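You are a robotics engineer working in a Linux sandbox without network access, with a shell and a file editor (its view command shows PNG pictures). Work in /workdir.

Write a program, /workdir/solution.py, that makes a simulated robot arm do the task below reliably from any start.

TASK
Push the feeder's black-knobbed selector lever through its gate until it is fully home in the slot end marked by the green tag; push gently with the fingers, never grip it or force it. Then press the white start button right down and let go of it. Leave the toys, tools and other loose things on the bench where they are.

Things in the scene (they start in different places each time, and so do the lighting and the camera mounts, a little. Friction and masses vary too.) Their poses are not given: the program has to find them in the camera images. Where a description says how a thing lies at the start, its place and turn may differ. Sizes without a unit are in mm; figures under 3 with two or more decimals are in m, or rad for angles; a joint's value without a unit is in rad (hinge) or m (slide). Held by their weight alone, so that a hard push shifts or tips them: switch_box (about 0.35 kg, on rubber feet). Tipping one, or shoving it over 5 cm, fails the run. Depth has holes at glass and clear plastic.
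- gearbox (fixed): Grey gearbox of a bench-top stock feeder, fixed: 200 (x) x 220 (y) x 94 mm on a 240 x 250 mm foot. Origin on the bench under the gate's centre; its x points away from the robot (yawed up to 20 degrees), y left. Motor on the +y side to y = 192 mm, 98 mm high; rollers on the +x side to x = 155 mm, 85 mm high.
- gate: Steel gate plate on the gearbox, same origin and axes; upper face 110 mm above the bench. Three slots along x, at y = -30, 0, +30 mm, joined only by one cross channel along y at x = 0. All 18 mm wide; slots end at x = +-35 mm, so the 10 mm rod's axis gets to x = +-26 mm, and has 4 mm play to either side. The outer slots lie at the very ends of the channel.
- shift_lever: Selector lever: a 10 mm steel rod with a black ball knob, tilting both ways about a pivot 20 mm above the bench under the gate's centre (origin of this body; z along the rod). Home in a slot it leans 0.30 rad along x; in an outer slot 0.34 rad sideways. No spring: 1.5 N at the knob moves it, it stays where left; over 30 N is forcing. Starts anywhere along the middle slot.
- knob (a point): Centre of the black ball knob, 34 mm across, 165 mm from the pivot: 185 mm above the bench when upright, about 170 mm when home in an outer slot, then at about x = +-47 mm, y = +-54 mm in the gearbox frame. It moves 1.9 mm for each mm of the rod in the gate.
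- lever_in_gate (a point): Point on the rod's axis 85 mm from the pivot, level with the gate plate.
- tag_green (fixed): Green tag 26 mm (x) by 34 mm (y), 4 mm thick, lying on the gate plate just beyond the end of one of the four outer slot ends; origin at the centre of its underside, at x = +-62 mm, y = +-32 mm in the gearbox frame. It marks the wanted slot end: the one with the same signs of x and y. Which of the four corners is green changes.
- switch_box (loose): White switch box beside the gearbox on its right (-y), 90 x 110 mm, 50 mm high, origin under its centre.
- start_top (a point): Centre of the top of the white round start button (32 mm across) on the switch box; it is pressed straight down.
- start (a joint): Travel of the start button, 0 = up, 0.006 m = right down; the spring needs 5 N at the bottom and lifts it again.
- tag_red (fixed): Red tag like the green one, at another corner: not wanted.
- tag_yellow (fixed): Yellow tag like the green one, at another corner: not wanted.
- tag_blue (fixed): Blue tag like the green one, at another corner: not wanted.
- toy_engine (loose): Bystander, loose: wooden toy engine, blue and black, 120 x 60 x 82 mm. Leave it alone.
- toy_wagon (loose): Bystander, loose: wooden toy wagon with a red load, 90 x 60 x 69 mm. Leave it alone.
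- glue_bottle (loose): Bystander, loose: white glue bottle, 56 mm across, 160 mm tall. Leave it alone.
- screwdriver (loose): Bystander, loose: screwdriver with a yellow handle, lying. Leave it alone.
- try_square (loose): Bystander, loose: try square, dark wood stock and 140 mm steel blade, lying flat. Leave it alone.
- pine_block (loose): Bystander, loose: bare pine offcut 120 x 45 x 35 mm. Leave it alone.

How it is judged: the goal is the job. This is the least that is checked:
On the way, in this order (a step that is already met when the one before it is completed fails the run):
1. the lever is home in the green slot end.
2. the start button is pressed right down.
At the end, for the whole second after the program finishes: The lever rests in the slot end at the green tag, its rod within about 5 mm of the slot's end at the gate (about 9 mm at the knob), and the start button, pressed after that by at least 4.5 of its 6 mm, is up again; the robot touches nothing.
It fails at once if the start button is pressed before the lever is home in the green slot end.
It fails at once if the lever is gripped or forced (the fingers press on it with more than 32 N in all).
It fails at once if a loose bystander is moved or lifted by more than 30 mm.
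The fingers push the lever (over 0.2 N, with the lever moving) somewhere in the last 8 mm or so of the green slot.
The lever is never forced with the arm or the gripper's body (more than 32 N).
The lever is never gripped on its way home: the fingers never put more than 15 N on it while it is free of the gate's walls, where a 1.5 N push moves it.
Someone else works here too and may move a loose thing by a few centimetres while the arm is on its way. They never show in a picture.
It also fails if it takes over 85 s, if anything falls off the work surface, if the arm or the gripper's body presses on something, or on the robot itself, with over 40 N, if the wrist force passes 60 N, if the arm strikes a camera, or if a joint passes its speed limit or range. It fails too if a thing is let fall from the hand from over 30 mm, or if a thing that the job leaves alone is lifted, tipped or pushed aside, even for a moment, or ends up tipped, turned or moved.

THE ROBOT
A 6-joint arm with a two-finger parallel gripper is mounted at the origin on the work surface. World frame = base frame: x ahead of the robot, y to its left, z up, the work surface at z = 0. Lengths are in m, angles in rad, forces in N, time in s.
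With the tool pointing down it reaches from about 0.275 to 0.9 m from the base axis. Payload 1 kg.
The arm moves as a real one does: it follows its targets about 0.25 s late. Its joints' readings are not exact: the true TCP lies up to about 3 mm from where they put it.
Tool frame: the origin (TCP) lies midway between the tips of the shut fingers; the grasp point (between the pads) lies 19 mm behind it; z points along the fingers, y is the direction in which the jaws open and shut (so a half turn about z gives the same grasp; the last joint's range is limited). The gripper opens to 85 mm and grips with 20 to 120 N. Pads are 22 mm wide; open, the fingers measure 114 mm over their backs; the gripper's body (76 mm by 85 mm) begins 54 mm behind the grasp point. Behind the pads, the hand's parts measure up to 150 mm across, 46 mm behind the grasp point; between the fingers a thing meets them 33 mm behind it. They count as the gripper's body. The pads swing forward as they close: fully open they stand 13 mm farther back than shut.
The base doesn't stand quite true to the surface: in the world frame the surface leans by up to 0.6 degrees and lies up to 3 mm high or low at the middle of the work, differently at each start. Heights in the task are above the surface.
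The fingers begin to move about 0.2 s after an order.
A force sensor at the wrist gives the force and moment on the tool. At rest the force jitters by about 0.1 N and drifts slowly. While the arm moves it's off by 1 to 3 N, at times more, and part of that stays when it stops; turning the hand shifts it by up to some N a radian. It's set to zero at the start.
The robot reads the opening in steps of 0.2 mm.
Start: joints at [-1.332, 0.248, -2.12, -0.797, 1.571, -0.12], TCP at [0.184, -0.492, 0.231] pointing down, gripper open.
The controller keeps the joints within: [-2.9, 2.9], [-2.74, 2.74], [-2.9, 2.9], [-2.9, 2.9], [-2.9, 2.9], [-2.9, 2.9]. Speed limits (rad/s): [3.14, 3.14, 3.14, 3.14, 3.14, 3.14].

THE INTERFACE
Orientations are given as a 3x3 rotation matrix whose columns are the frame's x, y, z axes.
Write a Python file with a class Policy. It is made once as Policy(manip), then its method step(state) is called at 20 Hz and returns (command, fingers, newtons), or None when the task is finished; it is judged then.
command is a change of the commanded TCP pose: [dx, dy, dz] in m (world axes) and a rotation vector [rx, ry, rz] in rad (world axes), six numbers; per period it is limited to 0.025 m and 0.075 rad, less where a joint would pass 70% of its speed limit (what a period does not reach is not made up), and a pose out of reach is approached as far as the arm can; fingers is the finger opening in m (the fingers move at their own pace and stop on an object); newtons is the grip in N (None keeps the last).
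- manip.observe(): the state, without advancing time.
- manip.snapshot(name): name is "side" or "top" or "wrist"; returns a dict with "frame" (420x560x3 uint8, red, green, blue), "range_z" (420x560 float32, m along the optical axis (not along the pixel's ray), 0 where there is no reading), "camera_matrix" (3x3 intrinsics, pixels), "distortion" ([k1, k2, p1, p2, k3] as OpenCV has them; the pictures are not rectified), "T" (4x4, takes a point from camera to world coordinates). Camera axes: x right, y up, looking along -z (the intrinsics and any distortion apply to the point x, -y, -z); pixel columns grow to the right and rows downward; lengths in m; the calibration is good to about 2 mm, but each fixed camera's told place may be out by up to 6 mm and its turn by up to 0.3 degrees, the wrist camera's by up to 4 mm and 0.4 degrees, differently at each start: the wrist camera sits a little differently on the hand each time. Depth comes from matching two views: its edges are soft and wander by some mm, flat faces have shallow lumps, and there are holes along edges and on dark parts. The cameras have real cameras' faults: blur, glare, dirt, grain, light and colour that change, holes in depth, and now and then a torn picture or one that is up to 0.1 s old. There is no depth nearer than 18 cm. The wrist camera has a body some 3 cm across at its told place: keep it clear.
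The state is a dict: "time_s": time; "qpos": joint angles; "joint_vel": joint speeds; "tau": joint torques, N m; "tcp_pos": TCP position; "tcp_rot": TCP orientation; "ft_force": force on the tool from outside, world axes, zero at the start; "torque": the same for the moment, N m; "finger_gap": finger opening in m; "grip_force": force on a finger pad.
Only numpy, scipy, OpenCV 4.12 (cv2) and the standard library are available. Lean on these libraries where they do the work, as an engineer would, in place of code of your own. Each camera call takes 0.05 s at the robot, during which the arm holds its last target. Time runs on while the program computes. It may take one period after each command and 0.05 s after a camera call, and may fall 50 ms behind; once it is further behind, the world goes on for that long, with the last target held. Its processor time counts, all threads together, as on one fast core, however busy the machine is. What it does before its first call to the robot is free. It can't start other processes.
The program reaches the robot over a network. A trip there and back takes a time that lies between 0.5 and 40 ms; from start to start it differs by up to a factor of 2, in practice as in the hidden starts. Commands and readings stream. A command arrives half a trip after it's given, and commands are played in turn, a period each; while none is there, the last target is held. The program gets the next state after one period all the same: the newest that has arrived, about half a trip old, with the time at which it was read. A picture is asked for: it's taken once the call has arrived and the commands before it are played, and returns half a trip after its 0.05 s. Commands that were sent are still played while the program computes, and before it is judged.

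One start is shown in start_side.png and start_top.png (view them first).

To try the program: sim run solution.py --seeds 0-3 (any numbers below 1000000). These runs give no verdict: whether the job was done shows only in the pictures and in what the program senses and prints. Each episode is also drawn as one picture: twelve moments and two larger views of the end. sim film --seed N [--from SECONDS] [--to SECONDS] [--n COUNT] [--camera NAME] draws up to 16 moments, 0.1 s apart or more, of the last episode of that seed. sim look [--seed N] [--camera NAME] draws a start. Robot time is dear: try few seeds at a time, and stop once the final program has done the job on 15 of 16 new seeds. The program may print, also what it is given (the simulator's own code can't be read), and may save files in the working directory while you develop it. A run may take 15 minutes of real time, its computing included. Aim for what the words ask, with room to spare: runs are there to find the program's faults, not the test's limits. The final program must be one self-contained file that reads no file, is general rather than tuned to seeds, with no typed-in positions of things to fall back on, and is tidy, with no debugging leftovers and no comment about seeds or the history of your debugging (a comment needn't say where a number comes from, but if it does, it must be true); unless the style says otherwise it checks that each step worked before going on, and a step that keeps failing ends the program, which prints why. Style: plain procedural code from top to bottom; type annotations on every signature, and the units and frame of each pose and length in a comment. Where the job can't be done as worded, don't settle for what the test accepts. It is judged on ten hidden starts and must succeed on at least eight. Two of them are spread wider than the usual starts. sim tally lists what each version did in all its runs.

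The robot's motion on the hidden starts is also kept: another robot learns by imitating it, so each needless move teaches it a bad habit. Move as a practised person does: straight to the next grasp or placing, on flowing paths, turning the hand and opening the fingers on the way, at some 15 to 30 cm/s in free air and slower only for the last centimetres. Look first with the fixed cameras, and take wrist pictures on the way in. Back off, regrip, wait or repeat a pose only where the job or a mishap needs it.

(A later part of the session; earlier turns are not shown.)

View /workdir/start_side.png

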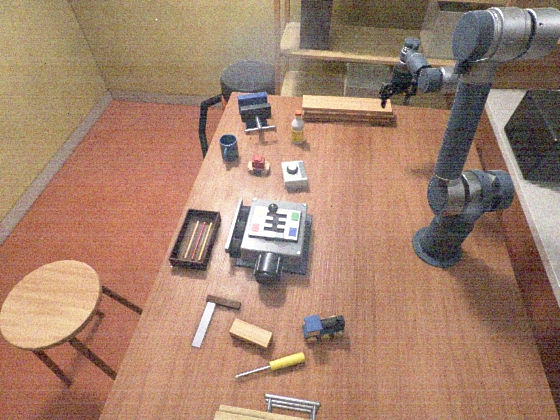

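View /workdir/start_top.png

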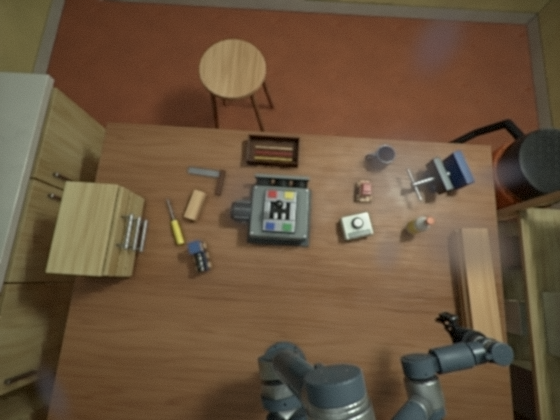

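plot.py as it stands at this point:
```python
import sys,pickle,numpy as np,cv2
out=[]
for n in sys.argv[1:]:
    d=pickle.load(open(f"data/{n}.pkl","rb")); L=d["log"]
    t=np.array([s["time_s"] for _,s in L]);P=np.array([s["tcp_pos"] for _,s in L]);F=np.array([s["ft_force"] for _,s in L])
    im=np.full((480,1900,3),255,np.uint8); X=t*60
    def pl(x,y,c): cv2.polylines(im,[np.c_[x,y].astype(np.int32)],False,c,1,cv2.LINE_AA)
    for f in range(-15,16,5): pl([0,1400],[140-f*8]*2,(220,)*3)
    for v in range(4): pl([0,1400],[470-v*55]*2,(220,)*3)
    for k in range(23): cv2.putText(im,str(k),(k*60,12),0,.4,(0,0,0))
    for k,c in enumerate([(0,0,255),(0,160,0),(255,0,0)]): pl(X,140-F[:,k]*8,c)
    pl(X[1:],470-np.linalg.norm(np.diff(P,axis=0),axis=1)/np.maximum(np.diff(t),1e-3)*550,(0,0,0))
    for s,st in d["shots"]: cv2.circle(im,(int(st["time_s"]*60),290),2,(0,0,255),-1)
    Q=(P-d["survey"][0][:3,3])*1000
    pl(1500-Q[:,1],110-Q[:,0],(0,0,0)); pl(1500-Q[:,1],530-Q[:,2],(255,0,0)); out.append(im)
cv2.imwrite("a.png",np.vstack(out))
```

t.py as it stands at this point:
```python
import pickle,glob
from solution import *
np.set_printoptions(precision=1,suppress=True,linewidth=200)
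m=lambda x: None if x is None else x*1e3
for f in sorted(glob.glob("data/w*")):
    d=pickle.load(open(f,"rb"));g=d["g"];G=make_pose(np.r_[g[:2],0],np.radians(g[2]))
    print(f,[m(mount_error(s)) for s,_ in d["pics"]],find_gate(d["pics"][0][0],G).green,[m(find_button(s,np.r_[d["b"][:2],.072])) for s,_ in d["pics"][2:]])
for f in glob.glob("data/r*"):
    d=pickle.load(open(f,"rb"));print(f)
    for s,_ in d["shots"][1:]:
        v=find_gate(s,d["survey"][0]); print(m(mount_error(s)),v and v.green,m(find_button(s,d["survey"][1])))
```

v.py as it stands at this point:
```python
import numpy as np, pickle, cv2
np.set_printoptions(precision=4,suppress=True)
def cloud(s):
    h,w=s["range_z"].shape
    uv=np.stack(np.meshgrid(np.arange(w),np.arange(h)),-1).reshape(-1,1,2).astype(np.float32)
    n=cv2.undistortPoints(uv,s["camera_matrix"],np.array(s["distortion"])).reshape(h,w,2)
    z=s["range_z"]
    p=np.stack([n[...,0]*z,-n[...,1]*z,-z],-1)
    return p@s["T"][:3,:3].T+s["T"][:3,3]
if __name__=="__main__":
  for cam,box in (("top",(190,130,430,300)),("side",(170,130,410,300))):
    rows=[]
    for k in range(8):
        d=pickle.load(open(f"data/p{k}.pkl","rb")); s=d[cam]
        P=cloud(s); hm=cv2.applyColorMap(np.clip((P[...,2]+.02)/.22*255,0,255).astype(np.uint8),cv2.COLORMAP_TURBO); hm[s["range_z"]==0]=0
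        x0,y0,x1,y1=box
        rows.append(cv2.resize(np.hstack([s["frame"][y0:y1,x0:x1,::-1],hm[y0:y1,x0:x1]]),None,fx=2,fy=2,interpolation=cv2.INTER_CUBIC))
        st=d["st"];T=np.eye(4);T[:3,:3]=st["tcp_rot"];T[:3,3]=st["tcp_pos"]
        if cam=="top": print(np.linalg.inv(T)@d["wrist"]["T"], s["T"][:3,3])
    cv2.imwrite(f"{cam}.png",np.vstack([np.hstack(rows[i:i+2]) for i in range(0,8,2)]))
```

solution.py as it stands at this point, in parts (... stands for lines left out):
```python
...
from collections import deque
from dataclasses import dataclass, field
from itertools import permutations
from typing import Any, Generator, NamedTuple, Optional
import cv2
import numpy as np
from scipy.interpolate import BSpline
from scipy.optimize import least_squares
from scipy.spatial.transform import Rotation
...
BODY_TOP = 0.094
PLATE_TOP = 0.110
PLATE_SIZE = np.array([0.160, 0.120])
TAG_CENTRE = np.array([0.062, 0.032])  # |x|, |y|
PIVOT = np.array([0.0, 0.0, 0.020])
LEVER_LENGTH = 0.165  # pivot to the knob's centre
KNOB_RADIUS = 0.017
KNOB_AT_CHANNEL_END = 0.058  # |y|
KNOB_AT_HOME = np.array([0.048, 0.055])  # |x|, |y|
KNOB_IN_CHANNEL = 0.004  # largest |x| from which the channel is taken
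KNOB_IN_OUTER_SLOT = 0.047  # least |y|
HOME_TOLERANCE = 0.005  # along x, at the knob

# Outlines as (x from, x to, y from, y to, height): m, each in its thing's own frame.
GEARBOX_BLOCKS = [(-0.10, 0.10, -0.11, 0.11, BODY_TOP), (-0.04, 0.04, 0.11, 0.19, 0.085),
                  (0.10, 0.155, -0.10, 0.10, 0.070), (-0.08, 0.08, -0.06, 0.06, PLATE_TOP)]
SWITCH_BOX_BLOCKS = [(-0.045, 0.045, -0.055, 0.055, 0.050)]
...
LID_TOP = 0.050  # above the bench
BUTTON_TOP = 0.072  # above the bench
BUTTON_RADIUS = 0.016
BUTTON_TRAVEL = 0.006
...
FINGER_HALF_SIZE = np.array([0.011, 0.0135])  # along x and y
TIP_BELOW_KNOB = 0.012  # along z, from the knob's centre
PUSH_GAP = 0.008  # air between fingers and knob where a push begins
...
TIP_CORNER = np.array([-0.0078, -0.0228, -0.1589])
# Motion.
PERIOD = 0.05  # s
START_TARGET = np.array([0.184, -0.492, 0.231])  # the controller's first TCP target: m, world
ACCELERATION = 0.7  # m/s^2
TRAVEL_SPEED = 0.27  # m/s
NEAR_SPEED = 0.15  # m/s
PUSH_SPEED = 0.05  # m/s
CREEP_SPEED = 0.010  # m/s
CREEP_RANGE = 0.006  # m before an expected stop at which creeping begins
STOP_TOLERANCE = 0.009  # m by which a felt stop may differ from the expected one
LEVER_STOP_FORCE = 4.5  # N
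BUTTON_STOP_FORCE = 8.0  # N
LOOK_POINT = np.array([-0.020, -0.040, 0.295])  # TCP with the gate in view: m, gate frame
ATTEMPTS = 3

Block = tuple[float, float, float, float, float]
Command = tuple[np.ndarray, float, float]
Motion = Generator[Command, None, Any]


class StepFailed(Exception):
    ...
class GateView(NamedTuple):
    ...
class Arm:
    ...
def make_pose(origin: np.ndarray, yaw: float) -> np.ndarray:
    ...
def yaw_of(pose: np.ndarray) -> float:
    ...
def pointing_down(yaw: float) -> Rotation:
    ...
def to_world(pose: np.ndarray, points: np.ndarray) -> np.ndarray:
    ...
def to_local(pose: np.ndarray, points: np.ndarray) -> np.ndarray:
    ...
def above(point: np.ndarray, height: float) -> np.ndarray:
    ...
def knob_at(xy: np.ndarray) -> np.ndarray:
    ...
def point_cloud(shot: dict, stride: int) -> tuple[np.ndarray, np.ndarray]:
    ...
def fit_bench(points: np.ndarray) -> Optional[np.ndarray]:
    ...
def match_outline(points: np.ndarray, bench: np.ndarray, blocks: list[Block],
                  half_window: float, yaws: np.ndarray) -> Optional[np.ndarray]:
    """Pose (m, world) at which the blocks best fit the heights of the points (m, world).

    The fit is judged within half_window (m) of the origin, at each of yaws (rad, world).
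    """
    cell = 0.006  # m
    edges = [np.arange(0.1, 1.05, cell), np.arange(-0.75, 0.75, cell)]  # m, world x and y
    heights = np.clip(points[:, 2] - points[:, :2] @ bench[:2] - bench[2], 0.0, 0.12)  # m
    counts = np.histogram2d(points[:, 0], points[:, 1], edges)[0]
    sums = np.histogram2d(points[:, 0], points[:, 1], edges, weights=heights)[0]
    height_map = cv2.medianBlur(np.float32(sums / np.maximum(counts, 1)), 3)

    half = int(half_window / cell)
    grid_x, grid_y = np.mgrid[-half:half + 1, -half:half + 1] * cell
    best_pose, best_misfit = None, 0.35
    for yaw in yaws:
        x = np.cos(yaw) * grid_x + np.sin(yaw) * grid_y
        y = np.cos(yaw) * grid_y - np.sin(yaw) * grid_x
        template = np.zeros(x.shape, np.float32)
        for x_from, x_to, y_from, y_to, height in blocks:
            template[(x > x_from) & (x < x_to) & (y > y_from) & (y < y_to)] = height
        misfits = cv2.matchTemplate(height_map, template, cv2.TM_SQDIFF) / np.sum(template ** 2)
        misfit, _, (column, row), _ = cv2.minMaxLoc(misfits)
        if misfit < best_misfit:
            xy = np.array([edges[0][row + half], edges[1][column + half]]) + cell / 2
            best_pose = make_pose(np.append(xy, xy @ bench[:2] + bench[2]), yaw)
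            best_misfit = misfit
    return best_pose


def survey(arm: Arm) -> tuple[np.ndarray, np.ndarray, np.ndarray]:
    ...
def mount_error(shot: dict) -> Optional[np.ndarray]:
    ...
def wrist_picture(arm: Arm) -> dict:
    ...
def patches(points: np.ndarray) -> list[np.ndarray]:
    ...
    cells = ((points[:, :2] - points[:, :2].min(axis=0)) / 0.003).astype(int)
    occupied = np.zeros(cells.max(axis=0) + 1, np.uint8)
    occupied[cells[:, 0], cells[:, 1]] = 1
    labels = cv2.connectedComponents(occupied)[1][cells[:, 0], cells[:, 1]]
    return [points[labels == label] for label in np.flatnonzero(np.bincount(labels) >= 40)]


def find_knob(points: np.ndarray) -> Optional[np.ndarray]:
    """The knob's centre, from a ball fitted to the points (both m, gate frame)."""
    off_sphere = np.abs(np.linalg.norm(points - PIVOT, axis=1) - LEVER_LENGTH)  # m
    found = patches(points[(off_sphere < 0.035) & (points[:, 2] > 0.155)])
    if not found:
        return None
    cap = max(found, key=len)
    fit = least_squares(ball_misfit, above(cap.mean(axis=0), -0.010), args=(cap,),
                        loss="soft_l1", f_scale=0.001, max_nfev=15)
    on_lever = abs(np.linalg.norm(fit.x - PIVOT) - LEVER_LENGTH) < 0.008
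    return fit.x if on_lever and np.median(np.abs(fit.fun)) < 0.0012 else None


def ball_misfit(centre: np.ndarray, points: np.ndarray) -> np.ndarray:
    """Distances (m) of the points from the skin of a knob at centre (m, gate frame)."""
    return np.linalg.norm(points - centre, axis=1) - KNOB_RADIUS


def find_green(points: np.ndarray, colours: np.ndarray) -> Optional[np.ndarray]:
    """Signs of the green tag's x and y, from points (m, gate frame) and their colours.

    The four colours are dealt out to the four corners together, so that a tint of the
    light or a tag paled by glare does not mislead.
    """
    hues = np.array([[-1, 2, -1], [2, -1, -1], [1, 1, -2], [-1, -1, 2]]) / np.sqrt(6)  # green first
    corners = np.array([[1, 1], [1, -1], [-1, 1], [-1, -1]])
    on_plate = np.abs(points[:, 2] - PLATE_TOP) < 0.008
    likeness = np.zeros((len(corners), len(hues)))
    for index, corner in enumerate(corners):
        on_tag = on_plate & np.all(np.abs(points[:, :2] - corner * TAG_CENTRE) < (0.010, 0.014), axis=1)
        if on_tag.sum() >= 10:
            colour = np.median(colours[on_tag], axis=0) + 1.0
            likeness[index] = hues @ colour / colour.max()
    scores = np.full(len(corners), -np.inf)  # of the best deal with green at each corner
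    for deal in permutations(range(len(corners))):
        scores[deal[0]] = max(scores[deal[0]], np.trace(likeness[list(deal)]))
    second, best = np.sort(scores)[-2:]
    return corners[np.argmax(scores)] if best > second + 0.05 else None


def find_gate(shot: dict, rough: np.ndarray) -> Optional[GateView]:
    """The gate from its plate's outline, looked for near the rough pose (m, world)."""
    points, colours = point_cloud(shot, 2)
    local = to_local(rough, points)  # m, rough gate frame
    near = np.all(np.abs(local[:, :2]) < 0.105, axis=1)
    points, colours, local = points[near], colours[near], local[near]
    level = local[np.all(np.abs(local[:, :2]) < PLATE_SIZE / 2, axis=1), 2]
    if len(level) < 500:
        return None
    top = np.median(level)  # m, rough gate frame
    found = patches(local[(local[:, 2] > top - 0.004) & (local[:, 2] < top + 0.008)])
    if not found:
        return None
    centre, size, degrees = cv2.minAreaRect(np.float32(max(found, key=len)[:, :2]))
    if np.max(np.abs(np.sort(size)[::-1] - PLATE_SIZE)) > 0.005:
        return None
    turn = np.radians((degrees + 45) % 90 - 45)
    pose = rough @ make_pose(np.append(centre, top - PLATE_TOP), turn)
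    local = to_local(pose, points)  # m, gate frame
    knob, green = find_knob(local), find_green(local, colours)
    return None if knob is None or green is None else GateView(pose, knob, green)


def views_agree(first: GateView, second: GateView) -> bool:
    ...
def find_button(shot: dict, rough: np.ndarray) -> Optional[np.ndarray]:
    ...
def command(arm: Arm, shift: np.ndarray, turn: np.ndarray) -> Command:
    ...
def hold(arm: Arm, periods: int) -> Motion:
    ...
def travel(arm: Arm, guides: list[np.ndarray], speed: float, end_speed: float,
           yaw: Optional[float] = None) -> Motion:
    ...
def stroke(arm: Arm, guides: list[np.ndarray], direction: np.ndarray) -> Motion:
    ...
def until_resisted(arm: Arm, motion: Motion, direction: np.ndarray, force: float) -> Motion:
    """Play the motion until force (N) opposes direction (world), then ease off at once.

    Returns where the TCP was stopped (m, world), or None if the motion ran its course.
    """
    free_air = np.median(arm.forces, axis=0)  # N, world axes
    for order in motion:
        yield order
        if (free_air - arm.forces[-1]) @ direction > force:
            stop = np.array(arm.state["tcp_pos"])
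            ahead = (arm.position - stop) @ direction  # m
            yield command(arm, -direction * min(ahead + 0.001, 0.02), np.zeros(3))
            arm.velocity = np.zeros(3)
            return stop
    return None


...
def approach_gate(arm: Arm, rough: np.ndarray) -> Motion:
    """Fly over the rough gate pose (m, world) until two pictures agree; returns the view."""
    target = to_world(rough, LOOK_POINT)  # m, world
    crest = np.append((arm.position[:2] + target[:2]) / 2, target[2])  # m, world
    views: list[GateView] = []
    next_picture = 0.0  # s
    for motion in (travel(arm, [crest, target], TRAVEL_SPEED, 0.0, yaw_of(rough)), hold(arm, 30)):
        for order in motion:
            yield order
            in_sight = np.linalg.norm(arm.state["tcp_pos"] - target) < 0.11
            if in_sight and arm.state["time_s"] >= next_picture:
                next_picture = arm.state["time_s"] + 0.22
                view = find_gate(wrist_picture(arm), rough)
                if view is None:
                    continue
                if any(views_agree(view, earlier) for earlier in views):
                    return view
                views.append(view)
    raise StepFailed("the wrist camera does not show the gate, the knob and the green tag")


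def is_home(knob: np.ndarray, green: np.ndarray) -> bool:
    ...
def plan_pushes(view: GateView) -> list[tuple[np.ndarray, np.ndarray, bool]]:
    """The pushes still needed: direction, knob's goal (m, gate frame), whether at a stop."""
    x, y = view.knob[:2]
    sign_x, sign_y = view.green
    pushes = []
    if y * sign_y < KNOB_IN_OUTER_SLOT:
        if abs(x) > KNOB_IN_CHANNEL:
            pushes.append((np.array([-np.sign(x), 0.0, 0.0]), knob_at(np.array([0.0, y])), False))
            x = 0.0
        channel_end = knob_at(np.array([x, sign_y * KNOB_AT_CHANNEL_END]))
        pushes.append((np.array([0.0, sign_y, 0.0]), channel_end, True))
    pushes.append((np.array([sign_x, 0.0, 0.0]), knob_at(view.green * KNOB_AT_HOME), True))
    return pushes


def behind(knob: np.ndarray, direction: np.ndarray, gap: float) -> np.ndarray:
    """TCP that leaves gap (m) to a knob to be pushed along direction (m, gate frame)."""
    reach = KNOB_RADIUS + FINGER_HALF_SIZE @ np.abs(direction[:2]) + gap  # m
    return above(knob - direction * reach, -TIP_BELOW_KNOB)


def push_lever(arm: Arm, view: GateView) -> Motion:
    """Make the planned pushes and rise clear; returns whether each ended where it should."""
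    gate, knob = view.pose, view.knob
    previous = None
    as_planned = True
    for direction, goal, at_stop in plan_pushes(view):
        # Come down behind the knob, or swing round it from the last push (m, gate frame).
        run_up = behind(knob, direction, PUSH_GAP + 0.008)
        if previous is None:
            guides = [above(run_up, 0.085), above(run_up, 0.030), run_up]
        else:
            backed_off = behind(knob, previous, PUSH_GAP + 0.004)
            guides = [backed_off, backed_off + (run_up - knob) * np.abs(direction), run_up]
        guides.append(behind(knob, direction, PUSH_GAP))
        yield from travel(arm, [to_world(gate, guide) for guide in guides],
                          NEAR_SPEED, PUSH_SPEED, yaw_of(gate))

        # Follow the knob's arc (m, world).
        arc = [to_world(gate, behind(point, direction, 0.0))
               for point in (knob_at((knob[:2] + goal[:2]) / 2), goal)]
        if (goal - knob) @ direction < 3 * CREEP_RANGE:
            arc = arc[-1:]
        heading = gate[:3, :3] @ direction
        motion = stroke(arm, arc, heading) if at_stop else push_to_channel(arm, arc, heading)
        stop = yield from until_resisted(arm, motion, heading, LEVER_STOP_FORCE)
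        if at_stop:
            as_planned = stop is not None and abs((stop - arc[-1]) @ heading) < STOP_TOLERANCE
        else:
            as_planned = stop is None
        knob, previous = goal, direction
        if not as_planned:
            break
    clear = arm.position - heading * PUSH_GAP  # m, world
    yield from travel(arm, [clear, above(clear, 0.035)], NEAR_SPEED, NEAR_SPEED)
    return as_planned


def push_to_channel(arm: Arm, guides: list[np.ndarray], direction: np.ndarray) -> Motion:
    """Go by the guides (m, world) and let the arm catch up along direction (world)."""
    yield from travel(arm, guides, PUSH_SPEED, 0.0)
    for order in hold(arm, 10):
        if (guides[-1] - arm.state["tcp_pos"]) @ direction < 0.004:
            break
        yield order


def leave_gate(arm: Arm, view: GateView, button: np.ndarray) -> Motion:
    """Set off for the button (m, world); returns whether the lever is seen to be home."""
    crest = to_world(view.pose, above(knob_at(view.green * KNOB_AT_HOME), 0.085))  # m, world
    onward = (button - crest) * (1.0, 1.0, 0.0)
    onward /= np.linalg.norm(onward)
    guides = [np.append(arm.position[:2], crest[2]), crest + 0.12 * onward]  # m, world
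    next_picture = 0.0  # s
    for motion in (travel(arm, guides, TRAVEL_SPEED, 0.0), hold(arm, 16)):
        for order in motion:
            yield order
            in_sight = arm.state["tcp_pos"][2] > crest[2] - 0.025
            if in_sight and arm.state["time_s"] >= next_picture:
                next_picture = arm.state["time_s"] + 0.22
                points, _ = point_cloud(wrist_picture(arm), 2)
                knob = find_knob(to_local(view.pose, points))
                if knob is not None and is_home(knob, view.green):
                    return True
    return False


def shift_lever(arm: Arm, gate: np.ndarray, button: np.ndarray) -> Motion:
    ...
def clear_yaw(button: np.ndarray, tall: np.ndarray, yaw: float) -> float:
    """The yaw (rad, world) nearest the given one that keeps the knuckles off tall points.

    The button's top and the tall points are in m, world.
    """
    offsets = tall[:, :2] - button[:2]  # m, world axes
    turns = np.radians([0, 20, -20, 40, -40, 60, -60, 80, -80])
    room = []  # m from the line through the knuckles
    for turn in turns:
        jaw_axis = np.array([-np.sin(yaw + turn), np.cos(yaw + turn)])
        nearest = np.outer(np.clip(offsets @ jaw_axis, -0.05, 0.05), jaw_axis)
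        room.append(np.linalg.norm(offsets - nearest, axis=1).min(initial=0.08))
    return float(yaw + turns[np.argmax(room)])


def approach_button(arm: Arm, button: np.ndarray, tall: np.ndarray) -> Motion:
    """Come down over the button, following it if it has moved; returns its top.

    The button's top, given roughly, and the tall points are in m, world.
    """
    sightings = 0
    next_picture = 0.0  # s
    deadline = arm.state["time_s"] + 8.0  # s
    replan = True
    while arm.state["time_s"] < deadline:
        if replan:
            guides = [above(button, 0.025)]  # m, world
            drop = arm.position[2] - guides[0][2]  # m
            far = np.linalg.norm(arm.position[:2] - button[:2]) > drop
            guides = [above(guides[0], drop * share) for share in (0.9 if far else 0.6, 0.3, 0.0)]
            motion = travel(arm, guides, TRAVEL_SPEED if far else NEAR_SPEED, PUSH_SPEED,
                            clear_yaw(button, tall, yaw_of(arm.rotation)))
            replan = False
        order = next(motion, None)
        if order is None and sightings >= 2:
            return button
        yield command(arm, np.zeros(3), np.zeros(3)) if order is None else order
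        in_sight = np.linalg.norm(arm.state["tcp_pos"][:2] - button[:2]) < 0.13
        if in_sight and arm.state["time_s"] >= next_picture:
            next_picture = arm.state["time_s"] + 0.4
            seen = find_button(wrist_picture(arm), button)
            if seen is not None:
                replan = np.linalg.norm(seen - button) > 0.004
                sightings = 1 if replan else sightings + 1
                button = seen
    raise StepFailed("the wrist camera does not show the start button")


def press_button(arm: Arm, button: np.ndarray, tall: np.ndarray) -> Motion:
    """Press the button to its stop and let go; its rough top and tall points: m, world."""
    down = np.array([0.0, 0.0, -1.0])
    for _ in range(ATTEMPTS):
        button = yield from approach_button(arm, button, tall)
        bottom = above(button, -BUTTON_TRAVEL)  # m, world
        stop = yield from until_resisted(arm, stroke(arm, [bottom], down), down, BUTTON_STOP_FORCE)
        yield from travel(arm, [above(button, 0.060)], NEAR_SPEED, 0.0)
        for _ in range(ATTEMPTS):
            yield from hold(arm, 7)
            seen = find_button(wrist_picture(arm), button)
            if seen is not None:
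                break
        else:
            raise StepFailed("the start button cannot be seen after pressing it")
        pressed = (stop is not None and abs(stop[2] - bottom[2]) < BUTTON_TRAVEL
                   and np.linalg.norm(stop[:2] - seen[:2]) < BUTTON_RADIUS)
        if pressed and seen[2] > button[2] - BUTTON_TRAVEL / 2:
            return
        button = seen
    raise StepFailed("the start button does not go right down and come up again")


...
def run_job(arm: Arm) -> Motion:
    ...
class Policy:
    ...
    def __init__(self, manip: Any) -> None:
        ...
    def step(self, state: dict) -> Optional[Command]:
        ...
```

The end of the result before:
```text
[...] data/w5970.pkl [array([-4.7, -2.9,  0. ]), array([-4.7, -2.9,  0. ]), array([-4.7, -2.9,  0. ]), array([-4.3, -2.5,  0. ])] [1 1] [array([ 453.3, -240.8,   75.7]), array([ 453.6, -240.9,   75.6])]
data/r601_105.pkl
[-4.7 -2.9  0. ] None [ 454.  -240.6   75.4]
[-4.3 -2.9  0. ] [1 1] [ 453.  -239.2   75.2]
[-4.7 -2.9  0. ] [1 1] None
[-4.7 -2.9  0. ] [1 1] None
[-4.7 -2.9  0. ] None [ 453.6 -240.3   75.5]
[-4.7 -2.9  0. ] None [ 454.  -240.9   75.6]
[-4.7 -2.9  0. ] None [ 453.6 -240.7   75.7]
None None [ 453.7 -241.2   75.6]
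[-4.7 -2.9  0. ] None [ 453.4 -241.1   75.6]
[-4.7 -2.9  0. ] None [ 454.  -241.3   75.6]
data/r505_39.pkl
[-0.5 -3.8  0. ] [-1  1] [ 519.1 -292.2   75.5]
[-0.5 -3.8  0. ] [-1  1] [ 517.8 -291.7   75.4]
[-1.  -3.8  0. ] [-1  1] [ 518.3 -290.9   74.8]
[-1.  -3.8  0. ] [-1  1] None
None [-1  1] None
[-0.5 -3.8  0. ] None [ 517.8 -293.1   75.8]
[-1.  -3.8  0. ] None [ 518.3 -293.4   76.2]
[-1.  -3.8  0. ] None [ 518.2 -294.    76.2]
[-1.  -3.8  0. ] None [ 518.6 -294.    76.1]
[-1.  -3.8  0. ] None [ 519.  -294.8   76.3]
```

```bash
cd /workdir; cat solution.py hooks.py > dev.py; sim run dev.py --seeds 2-7
```

```text
seed 2: ran (17.98 s, 0.07 s of it while the program computed)
  peaks (forces smoothed over 0.04 s; joint_speed as a share of its limit): {'wrist_N': 13.91, 'joint_speed': 0.24}
  printed:
    0.00 survey [577.  -69.    1.2] -39 [ 409.  -303.    70.4]
    2.18 find_knob [ 36.2   1.4 180.7]
    2.18 find_gate [574.  -73.6  -0.9] -37.9 [ 1 -1]
    2.41 find_knob [ 36.2   0.8 180.7]
    2.41 find_gate [574.  -73.   -0.8] -38.1 [ 1 -1]
    5.08 push [-0.8  0.6  0. ] None
    8.43 push [-0.6 -0.8  0. ] stop past goal 0.8
    11.47 push [ 0.8 -0.6  0. ] stop past goal 1.1
    12.32 find_knob [ 49.  -55.8 167. ]
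    12.99 find_button [ 408.5 -305.8   69.8]
    13.42 find_button [ 409.5 -305.5   69.4]
    13.83 find_button [ 409.  -306.2   69.4]
    15.55 push [ 0.  0. -1.] stop past goal -1.0
    16.60 find_button [ 409.4 -306.3   69.3]
    r577_-68 mount [-1.4 -3.8  0. ] 7
seed 3: ran (18.89 s, 0.07 s of it while the program computed)
  peaks (forces smoothed over 0.04 s; joint_speed as a share of its limit): {'wrist_N': 19.04, 'joint_speed': 0.22}
  printed:
    0.00 survey [493.   75.    0.5] -3 [ 445. -219.   72.]
    2.43 find_knob [-19.4  -2.1 183.3]
    2.43 find_gate [497.3  80.9   0.7] -3.9 [-1  1]
    2.70 find_knob [-19.7  -1.9 183.4]
    2.70 find_gate [497.1  80.8   0.6] -4.4 [-1  1]
    4.77 push [ 1.  -0.1  0. ] None
    8.02 push [0.1 1.  0. ] stop past goal 0.1
    11.42 push [-1.   0.1  0. ] stop past goal 4.4
    12.27 find_knob [-50.1  54.2 166.3]
    13.43 find_button [ 455.1 -213.8   70.9]
    13.84 find_button [ 455.3 -214.5   71. ]
    14.25 find_button [ 455.6 -214.6   71.1]
    14.67 find_button [ 455.3 -214.9   70.9]
    16.48 push [ 0.  0. -1.] stop past goal 1.6
    17.53 find_button [ 455.6 -214.3   70.9]
    r493_75 mount [-1.8 -1.7  0. ] 6
seed 4: ran (18.4 s, 0.07 s of it while the program computed)
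  peaks (forces smoothed over 0.04 s; joint_speed as a share of its limit): {'wrist_N': 18.97, 'joint_speed': 0.21}
  printed:
    0.00 survey [541.  129.    1.5] -9 [ 493.  -219.    74.4]
    2.68 find_knob [ 16.6  -2.  183.4]
    2.68 find_gate [548.9 125.7   3.4] -8.4 [ 1 -1]
    2.95 find_knob [ 15.9  -2.5 183.4]
    2.95 find_gate [549.8 126.2   3.3] -8.0 [ 1 -1]
    5.12 push [-1.   0.1  0. ] None
    8.37 push [-0.1 -1.   0. ] stop past goal 0.3
    11.52 push [ 1.  -0.1  0. ] stop past goal 2.5
    12.37 find_knob [ 49.3 -55.1 166.6]
    13.28 find_button [ 505.2 -216.3   75.8]
    13.69 find_button [ 505.2 -216.7   75.8]
    14.11 find_button [ 505.1 -217.6   75.7]
    14.53 find_button [ 504.6 -217.8   75.5]
    16.04 push [ 0.  0. -1.] stop past goal -1.8
    17.04 find_button [ 505.6 -218.    75.4]
    r541_129 mount [-1.8  0.8  0. ] 7
seed 5: ran (18.95 s, 0.07 s of it while the program computed)
  peaks (forces smoothed over 0.04 s; joint_speed as a share of its limit): {'wrist_N': 18.16, 'joint_speed': 0.21}
  printed:
    0.00 survey [559.  93.  -2.] -24 [ 397. -213.   67.]
    2.58 find_knob [ 34.8  -4.3 180.7]
    2.58 find_gate [562.1  90.5   1.5] -23.3 [-1 -1]
    2.84 find_knob [ 35.1  -4.1 180.9]
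    2.84 find_gate [561.6  90.8   1.4] -23.1 [-1 -1]
    5.51 push [-0.9  0.4  0. ] None
    8.76 push [-0.4 -0.9  0. ] stop past goal 0.9
    11.86 push [-0.9  0.4  0. ] stop past goal 1.9
    12.71 find_knob [-48.6 -55.4 166.4]
    13.62 find_button [ 410.  -216.8   70.6]
    14.03 find_button [ 409.7 -217.7   70.8]
    14.45 find_button [ 409.  -217.6   70.5]
    14.87 find_button [ 409.9 -218.    70.3]
    16.53 push [ 0.  0. -1.] stop past goal -0.2
    17.58 find_button [ 409.6 -218.6   70.3]
    r559_93 mount [-1.   2.5  0. ] 5
seed 6: ran (18.6 s)
  peaks (forces smoothed over 0.04 s; joint_speed as a share of its limit): {'wrist_N': 14.8, 'joint_speed': 0.2}
  printed:
    0.00 survey [535.   -3.    1.8] -9 [ 457.  -315.    74.9]
    2.16 find_gate None
    2.42 find_knob [-27.8  -0.4 182.3]
    2.42 find_gate [541.2  -4.2   7. ] -10.5 [ 1 -1]
    2.68 find_knob [-27.9  -0.6 182.4]
    2.68 find_gate [541.2  -4.2   6.9] -10.9 [ 1 -1]
    4.90 push [ 1.  -0.2  0. ] None
    8.30 push [-0.2 -1.   0. ] stop past goal 0.8
    11.30 push [ 1.  -0.2  0. ] stop past goal 0.7
    12.15 find_knob [ 50.1 -55.3 166.9]
    12.97 find_button [ 466.5 -310.8   78.8]
    13.38 find_button [ 466.1 -311.3   79. ]
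    13.80 find_button [ 466.2 -311.4   79.1]
    14.22 find_button [ 466.3 -311.5   78.9]
    16.18 push [ 0.  0. -1.] stop past goal 2.7
    17.23 find_button [ 466.9 -311.9   78.9]
    r535_-2 mount [-1.  -2.5  0. ] 9
seed 7: ran (19.2 s, 0.05 s of it while the program computed)
  peaks (forces smoothed over 0.04 s; joint_speed as a share of its limit): {'wrist_N': 12.88, 'joint_speed': 0.19}
  printed:
    0.00 survey [595.   15.    3.5] 3 [ 577.  -375.    72.5]
    2.41 find_gate None
    2.67 find_knob [  9.5  -3.7 183.9]
    2.67 find_gate [602.2  16.2   4.8] 3.1 [1 1]
    2.94 find_knob [ 10.4  -3.4 183.9]
    2.94 find_gate [601.6  15.9   4.9] 3.4 [1 1]
    4.96 push [-1.  -0.1  0. ] None
    8.26 push [-0.1  1.   0. ] stop past goal 0.6
    11.26 push [1.  0.1 0. ] stop past goal 0.9
    12.11 find_knob [ 49.2  54.9 167.7]
    13.62 find_button [ 583.4 -373.    74.2]
    14.03 find_button [ 582.9 -373.3   74. ]
    14.45 find_button [ 583.3 -373.5   73.7]
    14.87 find_button [ 583.5 -373.7   73.5]
    16.78 push [ 0.  0. -1.] stop past goal 1.3
    17.83 find_button [ 584.3 -374.    73.5]
    r595_15 mount [-3.  -1.7  0. ] 8
seed 2 drawn, picture: /workdir/pics/film_20_2.png
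seed 3 drawn, picture: /workdir/pics/film_20_3.png
seed 4 drawn, picture: /workdir/pics/film_20_4.png
seed 5 drawn, picture: /workdir/pics/film_20_5.png
seed 6 drawn, picture: /workdir/pics/film_20_6.png
seed 7 drawn, picture: /workdir/pics/film_20_7.png
6 run
```

```bash
cd /workdir; python3 plot.py r493_75 r541_129 r559_93 r535_-2
cat > t.py <<'E'
import pickle,numpy as np
np.set_printoptions(precision=1,suppress=True,linewidth=200)
for n in "r577_-68 r493_75 r541_129 r559_93 r535_-2 r595_15".split():
    d=pickle.load(open(f"data/{n}.pkl","rb"));L=d["log"];F=np.array([s["ft_force"] for _,s in L])
    print(n,(L[-1][1]["tcp_pos"]-L[-1][0])*1e3,L[-1][1]["tcp_rot"][:,2]*1e3,[round(float(np.linalg.norm(F[i:j+8]-np.median(F[i-10:i],0),axis=1).max()),1) for i,j,*_ in d["push"]])
    if n=="r493_75":
        i,j,dr,g,r=d["push"][-2]
        for p,s in L[j-14:j+6]: print("%.2f"%s["time_s"],(p-g)*1e3,(s["tcp_pos"]-g)*1e3,s["ft_force"]-np.median(F[i-10:i],0))
E
python3 t.py
```

View /workdir/a.png

```text
r577_-68 [-0.1  0.7 -1.3] [   -1.      0.9 -1000. ] [2.5, 9.2, 12.5, 14.1]
r493_75 [-0.4  0.9 -1.7] [   -1.9     1.2 -1000. ] [2.1, 7.9, 12.7, 20.3]
10.72 [-2.   0.2  0. ] [ 1.   0.1 -0.1] [ 1.3 -0.2 -1.5]
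10.77 [-2.5  0.2  0. ] [ 0.4  0.  -0.2] [ 1.2 -0.2 -1.8]
10.82 [-3.   0.2  0. ] [-0.   0.1 -0.2] [ 1.1 -0.1 -1.3]
10.87 [-3.5  0.3  0. ] [-0.4  0.1 -0. ] [ 1.1 -0.2 -1.4]
10.92 [-4.   0.3  0. ] [-0.8  0.2  0.1] [ 1.  -0.4 -1.2]
10.97 [-4.5  0.3  0. ] [-1.3  0.2  0.1] [ 1.1 -0.1 -1.4]
11.02 [-5.   0.4  0. ] [-1.8  0.3  0.2] [ 1.3 -0.2 -1.3]
11.07 [-5.5  0.4  0. ] [-2.2  0.3  0.2] [ 1.2 -0.2 -1.5]
11.12 [-6.   0.5  0. ] [-2.7  0.4  0.2] [ 1.4 -0.2 -1.5]
11.17 [-6.5  0.5  0. ] [-3.2  0.4  0.2] [ 1.2 -0.2 -1.5]
11.22 [-7.   0.5  0. ] [-3.7  0.5  0.3] [ 1.1 -0.4 -1.2]
11.27 [-7.5  0.6  0. ] [-4.2  0.5  0.3] [ 1.8 -0.4 -2.5]
11.32 [-8.   0.6  0. ] [-4.3  0.3  0.4] [ 3.4 -0.7 -3.9]
11.37 [-3.4  0.3  0. ] [-4.4  0.1  0.5] [ 5.7 -0.6 -5.2]
11.42 [-1.7  0.1  0.4] [-4.6 -0.   0.6] [ 7.7 -1.1 -7. ]
11.47 [ 0.3 -0.   2.5] [-4.7 -0.2  0.7] [ 9.1 -1.1 -8.7]
11.52 [ 2.1 -0.2  6.8] [-4.7 -0.2  0.7] [ 8.9 -1.1 -8.3]
11.57 [ 3.4 -0.3 13.1] [-4.7 -0.2  0.7] [ 8.7 -1.2 -8.6]
11.62 [ 4.1 -0.3 20.6] [-4.5 -0.1  0.7] [ 4.6 -1.8 -5.9]
11.67 [ 4.5 -0.3 28. ] [-3.8  1.2  1.5] [ 0.2 -0.2 -0.8]
r541_129 [-0.3  0.7 -1.8] [   -1.4     0.9 -1000. ] [2.0, 7.4, 13.1, 20.1]
r559_93 [-0.5  0.8 -1.6] [   -1.9     0.9 -1000. ] [2.5, 8.8, 14.3, 18.3]
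r535_-2 [-0.2  0.9 -1.7] [   -1.6     1.2 -1000. ] [2.4, 7.9, 14.8, 12.9]
r595_15 [ 0.   0.7 -1.4] [   -1.1     0.9 -1000. ] [2.0, 7.1, 12.6, 12.9]
```

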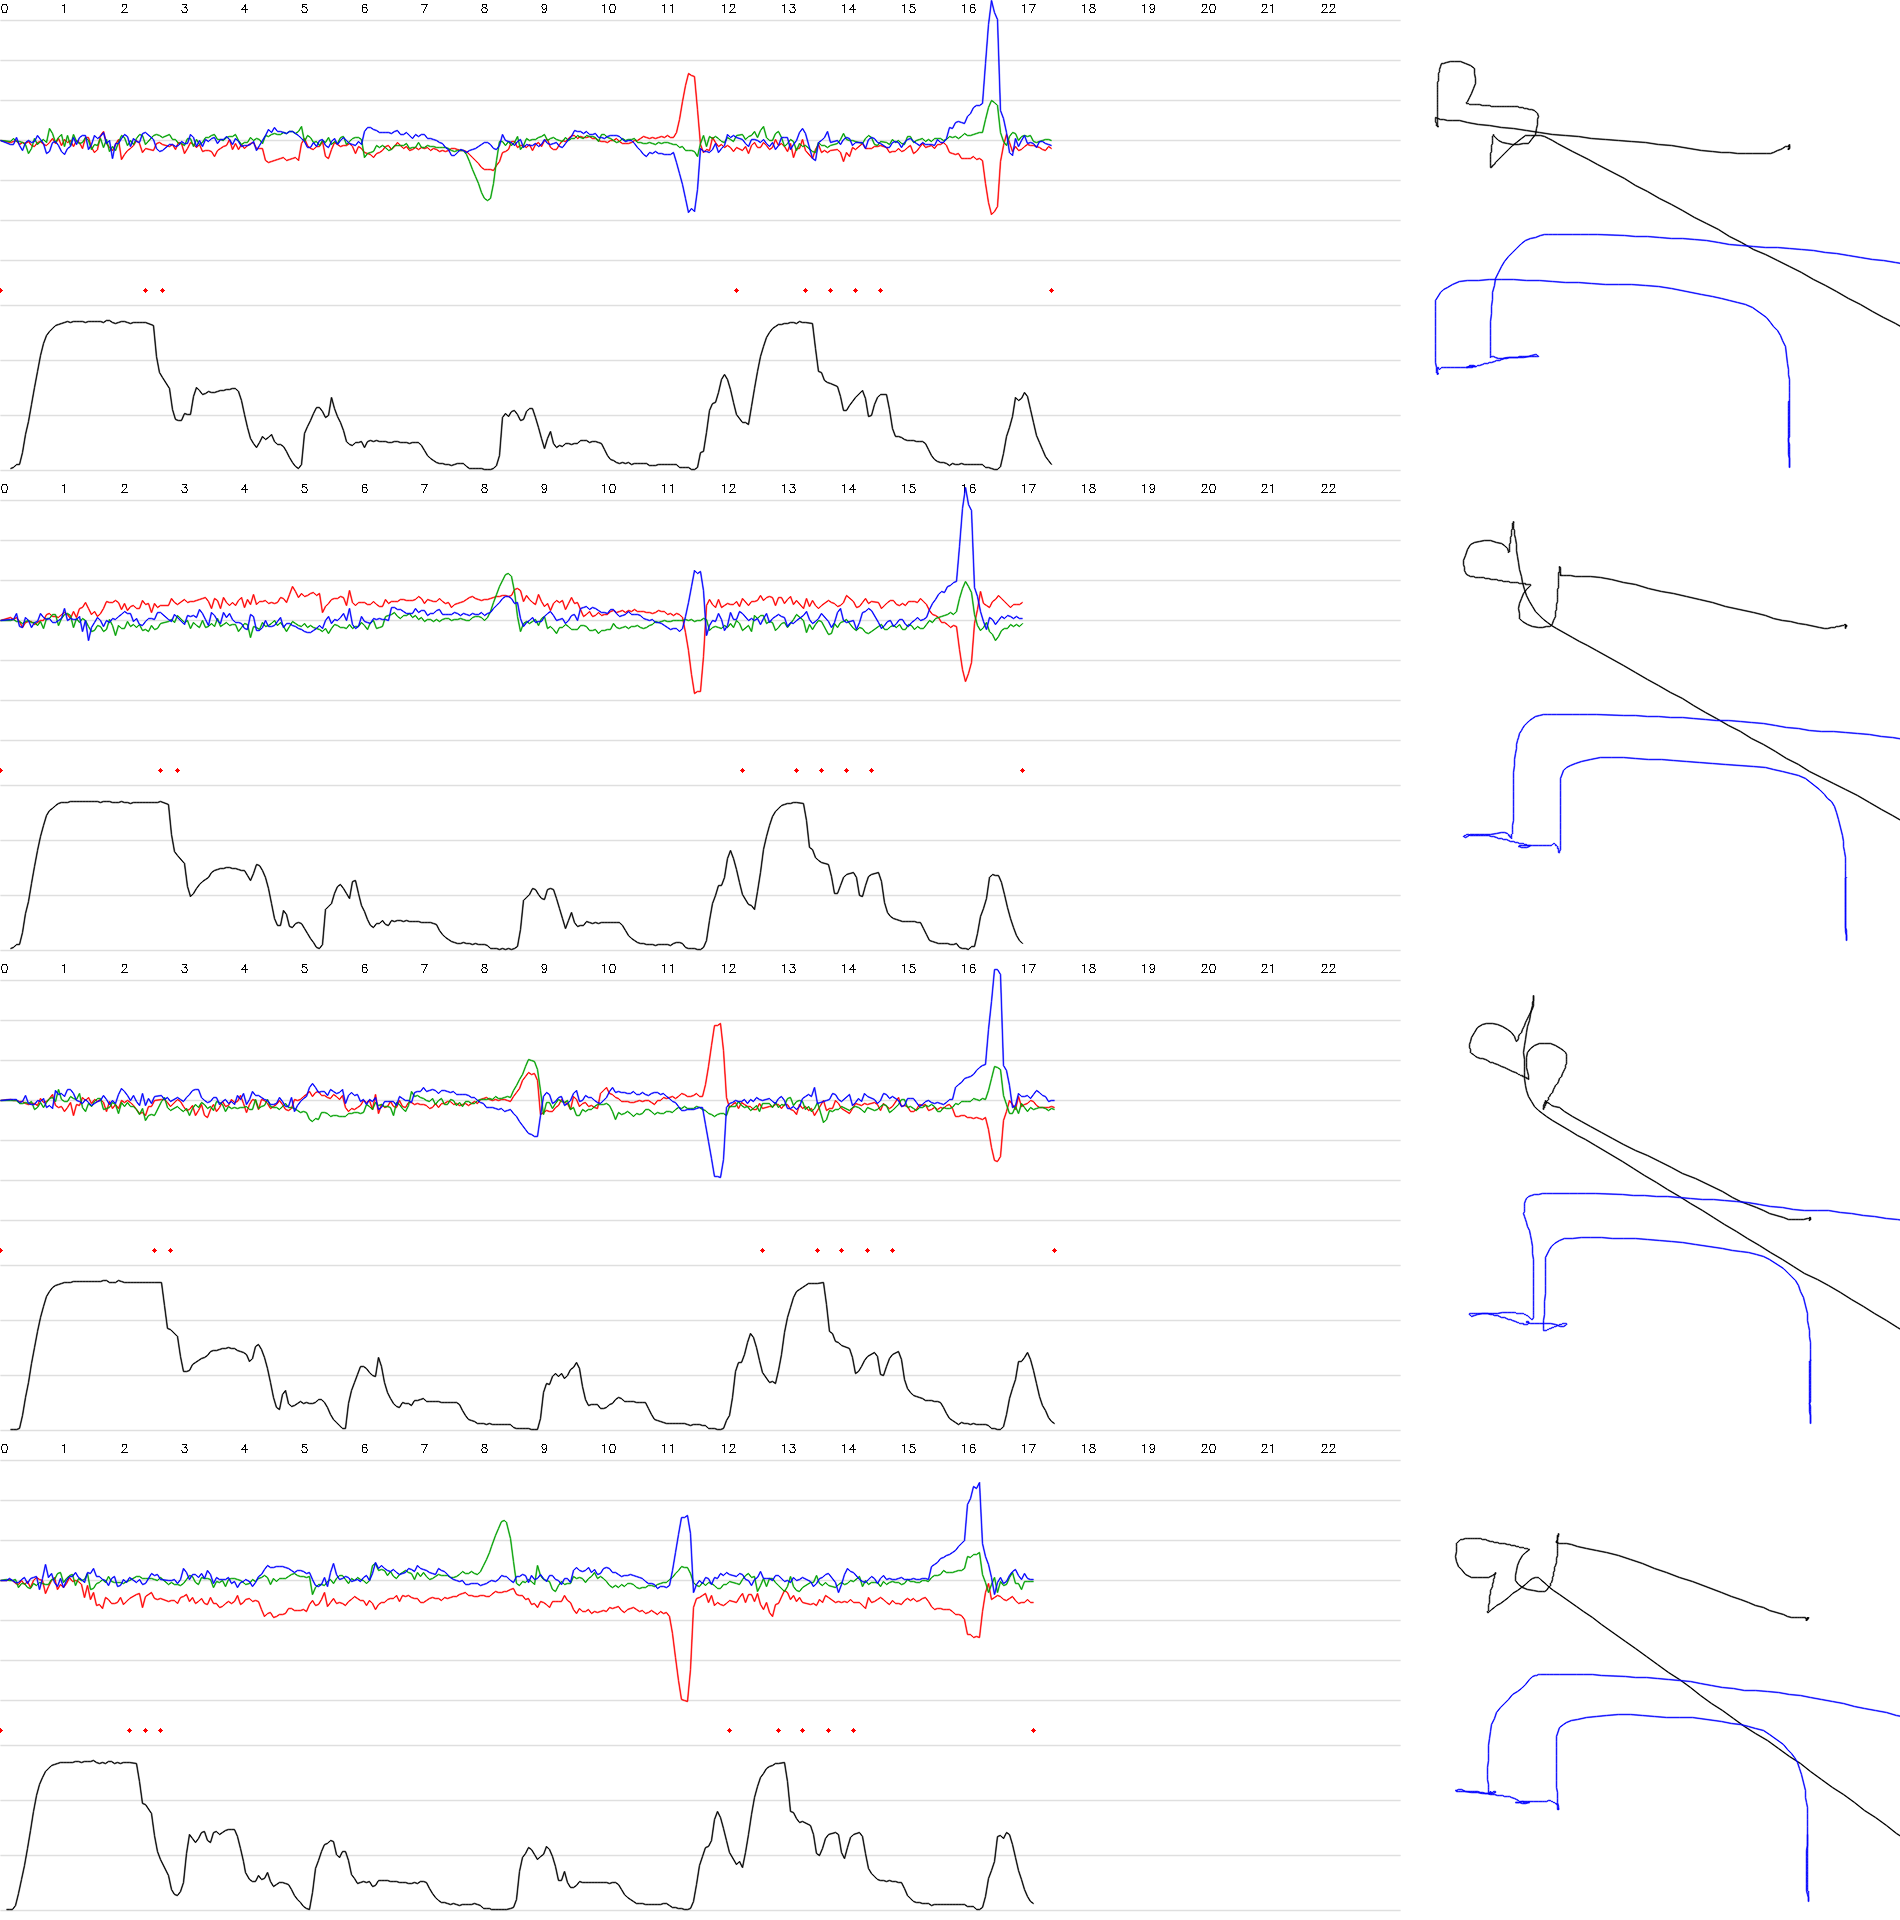

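```bash
cd /workdir; head -7 ed.py > ed2.py; cat >> ed2.py <<'E'
rep("CREEP_SPEED = 0.010","CREEP_SPEED = 0.008")
rep("[0.048, 0.055]","[0.049, 0.055]")
rep("LEVER_STOP_FORCE = 4.5","LEVER_STOP_FORCE = 4.0")
rep("ATTEMPTS = 3","SECOND_LOOK_POINT = np.array([-0.005, 0.020, 0.340])  # if that view fails: m, gate frame\nATTEMPTS = 3")
rep("    for motion in (travel(arm, [crest, target], TRAVEL_SPEED, 0.0, yaw_of(rough)), hold(arm, 30)):",
'''    for motion in (travel(arm, [crest, target], TRAVEL_SPEED, 0.0, yaw_of(rough)), hold(arm, 12),
                   travel(arm, [second_target], NEAR_SPEED, 0.0), hold(arm, 30)):''')
rep("    crest = np.append((arm","    second_target = to_world(rough, SECOND_LOOK_POINT)  # m, world\n    crest = np.append((arm")
rep('''            guides = [above(button, 0.025)]  # m, world
            drop = arm.position[2] - guides[0][2]  # m''','''            hover = above(button, 0.020)  # m, world
            drop = arm.position[2] - hover[2]  # m''')
rep("            guides = [above(guides[0], drop * share) for share in (0.9 if far else 0.6, 0.3, 0.0)]","            shares = (0.9 if far else 0.6, 0.3, 0.0)\n            guides = [above(hover, drop * share) for share in shares]  # m, world")
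rep("        stop = yield from until_resisted(arm, stroke(arm, [bottom], down), down, BUTTON_STOP_FORCE)",
"        motion = stroke(arm, [(button + bottom) / 2], down)\n        stop = yield from until_resisted(arm, motion, down, BUTTON_STOP_FORCE)  # m, world")
rep("heading, LEVER_STOP_FORCE)","heading, LEVER_STOP_FORCE)  # m, world")
rep('stop = np.array(arm.state["tcp_pos"])','stop = np.array(arm.state["tcp_pos"])  # m, world')
rep("            xy = np.array([edges[0][row + half], edges[1][column + half]]) + cell / 2","            xy = np.array([edges[0][row + half], edges[1][column + half]]) + cell / 2  # m, world")
rep("top - PLATE_TOP), turn)","top - PLATE_TOP), turn)  # gate to world, m")
rep("    x, y = view.knob[:2]\n","    x, y = view.knob[:2]  # m, gate frame\n")
rep("    gate, knob = view.pose, view.knob\n","    gate = view.pose  # gate to world, m\n    knob = view.knob  # m, gate frame\n")
rep("        on_tag = on_plate & np.all(np.abs(points[:, :2] - corner * TAG_CENTRE) < (0.010, 0.014), axis=1)","        offsets = np.abs(points[:, :2] - corner * TAG_CENTRE)  # m, gate axes\n        on_tag = on_plate & np.all(offsets < (0.010, 0.014), axis=1)")
rep("        room.append(np.linalg.norm(offsets - nearest, axis=1).min(initial=0.08))","        gaps = np.sort(np.linalg.norm(offsets - nearest, axis=1))  # m\n        room.append(gaps[5:].min(initial=0.07))  # the nearest few may be stray readings")
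# define helpers before their use
i=s.index("def push_to_channel");j=s.index("def leave_gate");f=s[i:j];s=s[:i]+s[j:];rep("def push_lever",f+"def push_lever")
i=s.index("def ball_misfit");j=s.index("def find_green");f=s[i:j];s=s[:i]+s[j:];rep("def find_knob",f+"def find_knob")
open('solution.py','w').write(s)
E
python3 ed2.py; cat > t.py <<'E'
import pickle,glob
from solution import *
class M:
    def __init__(s,d): s.d=d
    def snapshot(s,n): return s.d["side"]
for f in glob.glob("data/r*"):
    g,b,t=pickle.load(open(f,"rb"))["survey"]; print(f,np.degrees(clear_yaw(b,t,yaw_of(g))-yaw_of(g)).round(),np.sort(np.linalg.norm((t-b)[:,:2],axis=1))[[0,5]].round(3))
for k in range(8):
    try: g,b,t=survey(Arm(M(pickle.load(open(f"data/p{k}.pkl","rb"))))); print(g[:3,3].round(3),round(np.degrees(yaw_of(g))),b.round(3))
    except StepFailed as e: print(e)
E
python3 t.py
cat solution.py hooks.py > dev.py; cat >> dev.py <<'E'
_pp=plan_pushes; _n=[0]
def plan_pushes(v):
    p=_pp(v); _n[0]+=1
    if _n[0]==1 and len(p)==3: p=[(d,g-p[0][0]*0.014,a) for d,g,a in p]
    return p
_sv=survey
def survey(a):
    g,b,t=_sv(a); return g,b+[0.035,-0.04,0],t
_fb=find_button
def find_button(s,r):
    b=_fb(s,r)
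    if b is not None and not any(p[2][2]<0 for p in _D["push"]): b=b+[0,0.03,0]
    return b
E
sim run dev.py --seeds 2-2
```

```text
data/r559_93.pkl 0.0 [0.291 0.295]
data/r601_105.pkl 0.0 [0.269 0.273]
data/r541_129.pkl 0.0 [0.251 0.257]
data/r595_15.pkl 0.0 [0.143 0.148]
data/r505_39.pkl 0.0 [0.137 0.144]
data/r493_75.pkl 0.0 [0.23  0.237]
data/r577_-68.pkl 0.0 [0.194 0.202]
data/r535_-2.pkl 0.0 [0.198 0.202]
[ 0.493  0.081 -0.003] -6 [ 0.445 -0.213  0.07 ]
[ 0.601  0.093 -0.002] -3 [ 0.445 -0.237  0.072]
[ 0.499  0.045 -0.001] -6 [ 0.511 -0.285  0.069]
[ 0.583 -0.063 -0.005] -39 [ 0.409 -0.291  0.064]
[0.559 0.093 0.   ] -24 [ 0.397 -0.213  0.068]
[0.541 0.009 0.004] -12 [ 0.457 -0.303  0.076]
[ 0.547  0.129 -0.002] -9 [ 0.499 -0.219  0.07 ]
[0.601 0.021 0.001] 3 [ 0.577 -0.369  0.07 ]
seed 2: ran (27.87 s)
  peaks (forces smoothed over 0.04 s; joint_speed as a share of its limit): {'wrist_N': 15.46, 'joint_speed': 0.18}
  printed:
    0.00 survey [577.  -69.    1.2] -39 [ 409.  -303.    70.4]
    2.11 find_knob [ 36.    1.2 180.7]
    2.11 find_gate [573.5 -73.5  -0.8] -38.2 [ 1 -1]
    2.33 find_knob [ 36.3   1.  180.7]
    2.33 find_gate [573.5 -73.   -0.7] -38.0 [ 1 -1]
    4.75 push [-0.8  0.6  0. ] None
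    6.30 push [-0.6 -0.8  0. ] stop past goal -50.1
    6.95 find_knob [ 16.8  -7.6 183.5]
    6.95 find_gate [572.7 -72.6  -0.5] -38.0 [ 1 -1]
    7.22 find_knob [ 17.6  -8.1 183.5]
    7.22 find_gate [572.4 -72.3  -0.4] -37.9 [ 1 -1]
    9.54 push [-0.8  0.6  0. ] None
    12.84 push [-0.6 -0.8  0. ] stop past goal 0.3
    16.19 push [ 0.8 -0.6  0. ] stop past goal 1.7
    17.04 find_knob [ 50.1 -55.3 166.8]
    17.76 find_button [ 408.5 -305.2   69.7]
    18.18 find_button [ 409.  -306.    69.5]
    18.60 find_button [ 408.4 -306.3   69.4]
    19.02 find_button [ 408.6 -306.2   69.5]
    21.73 push [ 0.  0. -1.] stop past goal 6.2
    22.78 find_button [ 409.3 -305.6   69.4]
    22.91 find_button [ 409.1 -305.7   69.5]
    23.32 find_button [ 408.9 -306.1   69.5]
    25.44 push [ 0.  0. -1.] stop past goal 2.1
    26.49 find_button [ 409.3 -306.2   69.4]
    r577_-68 mount [-1.4 -3.3  0. ] 7
seed 2 drawn, picture: /workdir/pics/film_21_2.png
1 run
```

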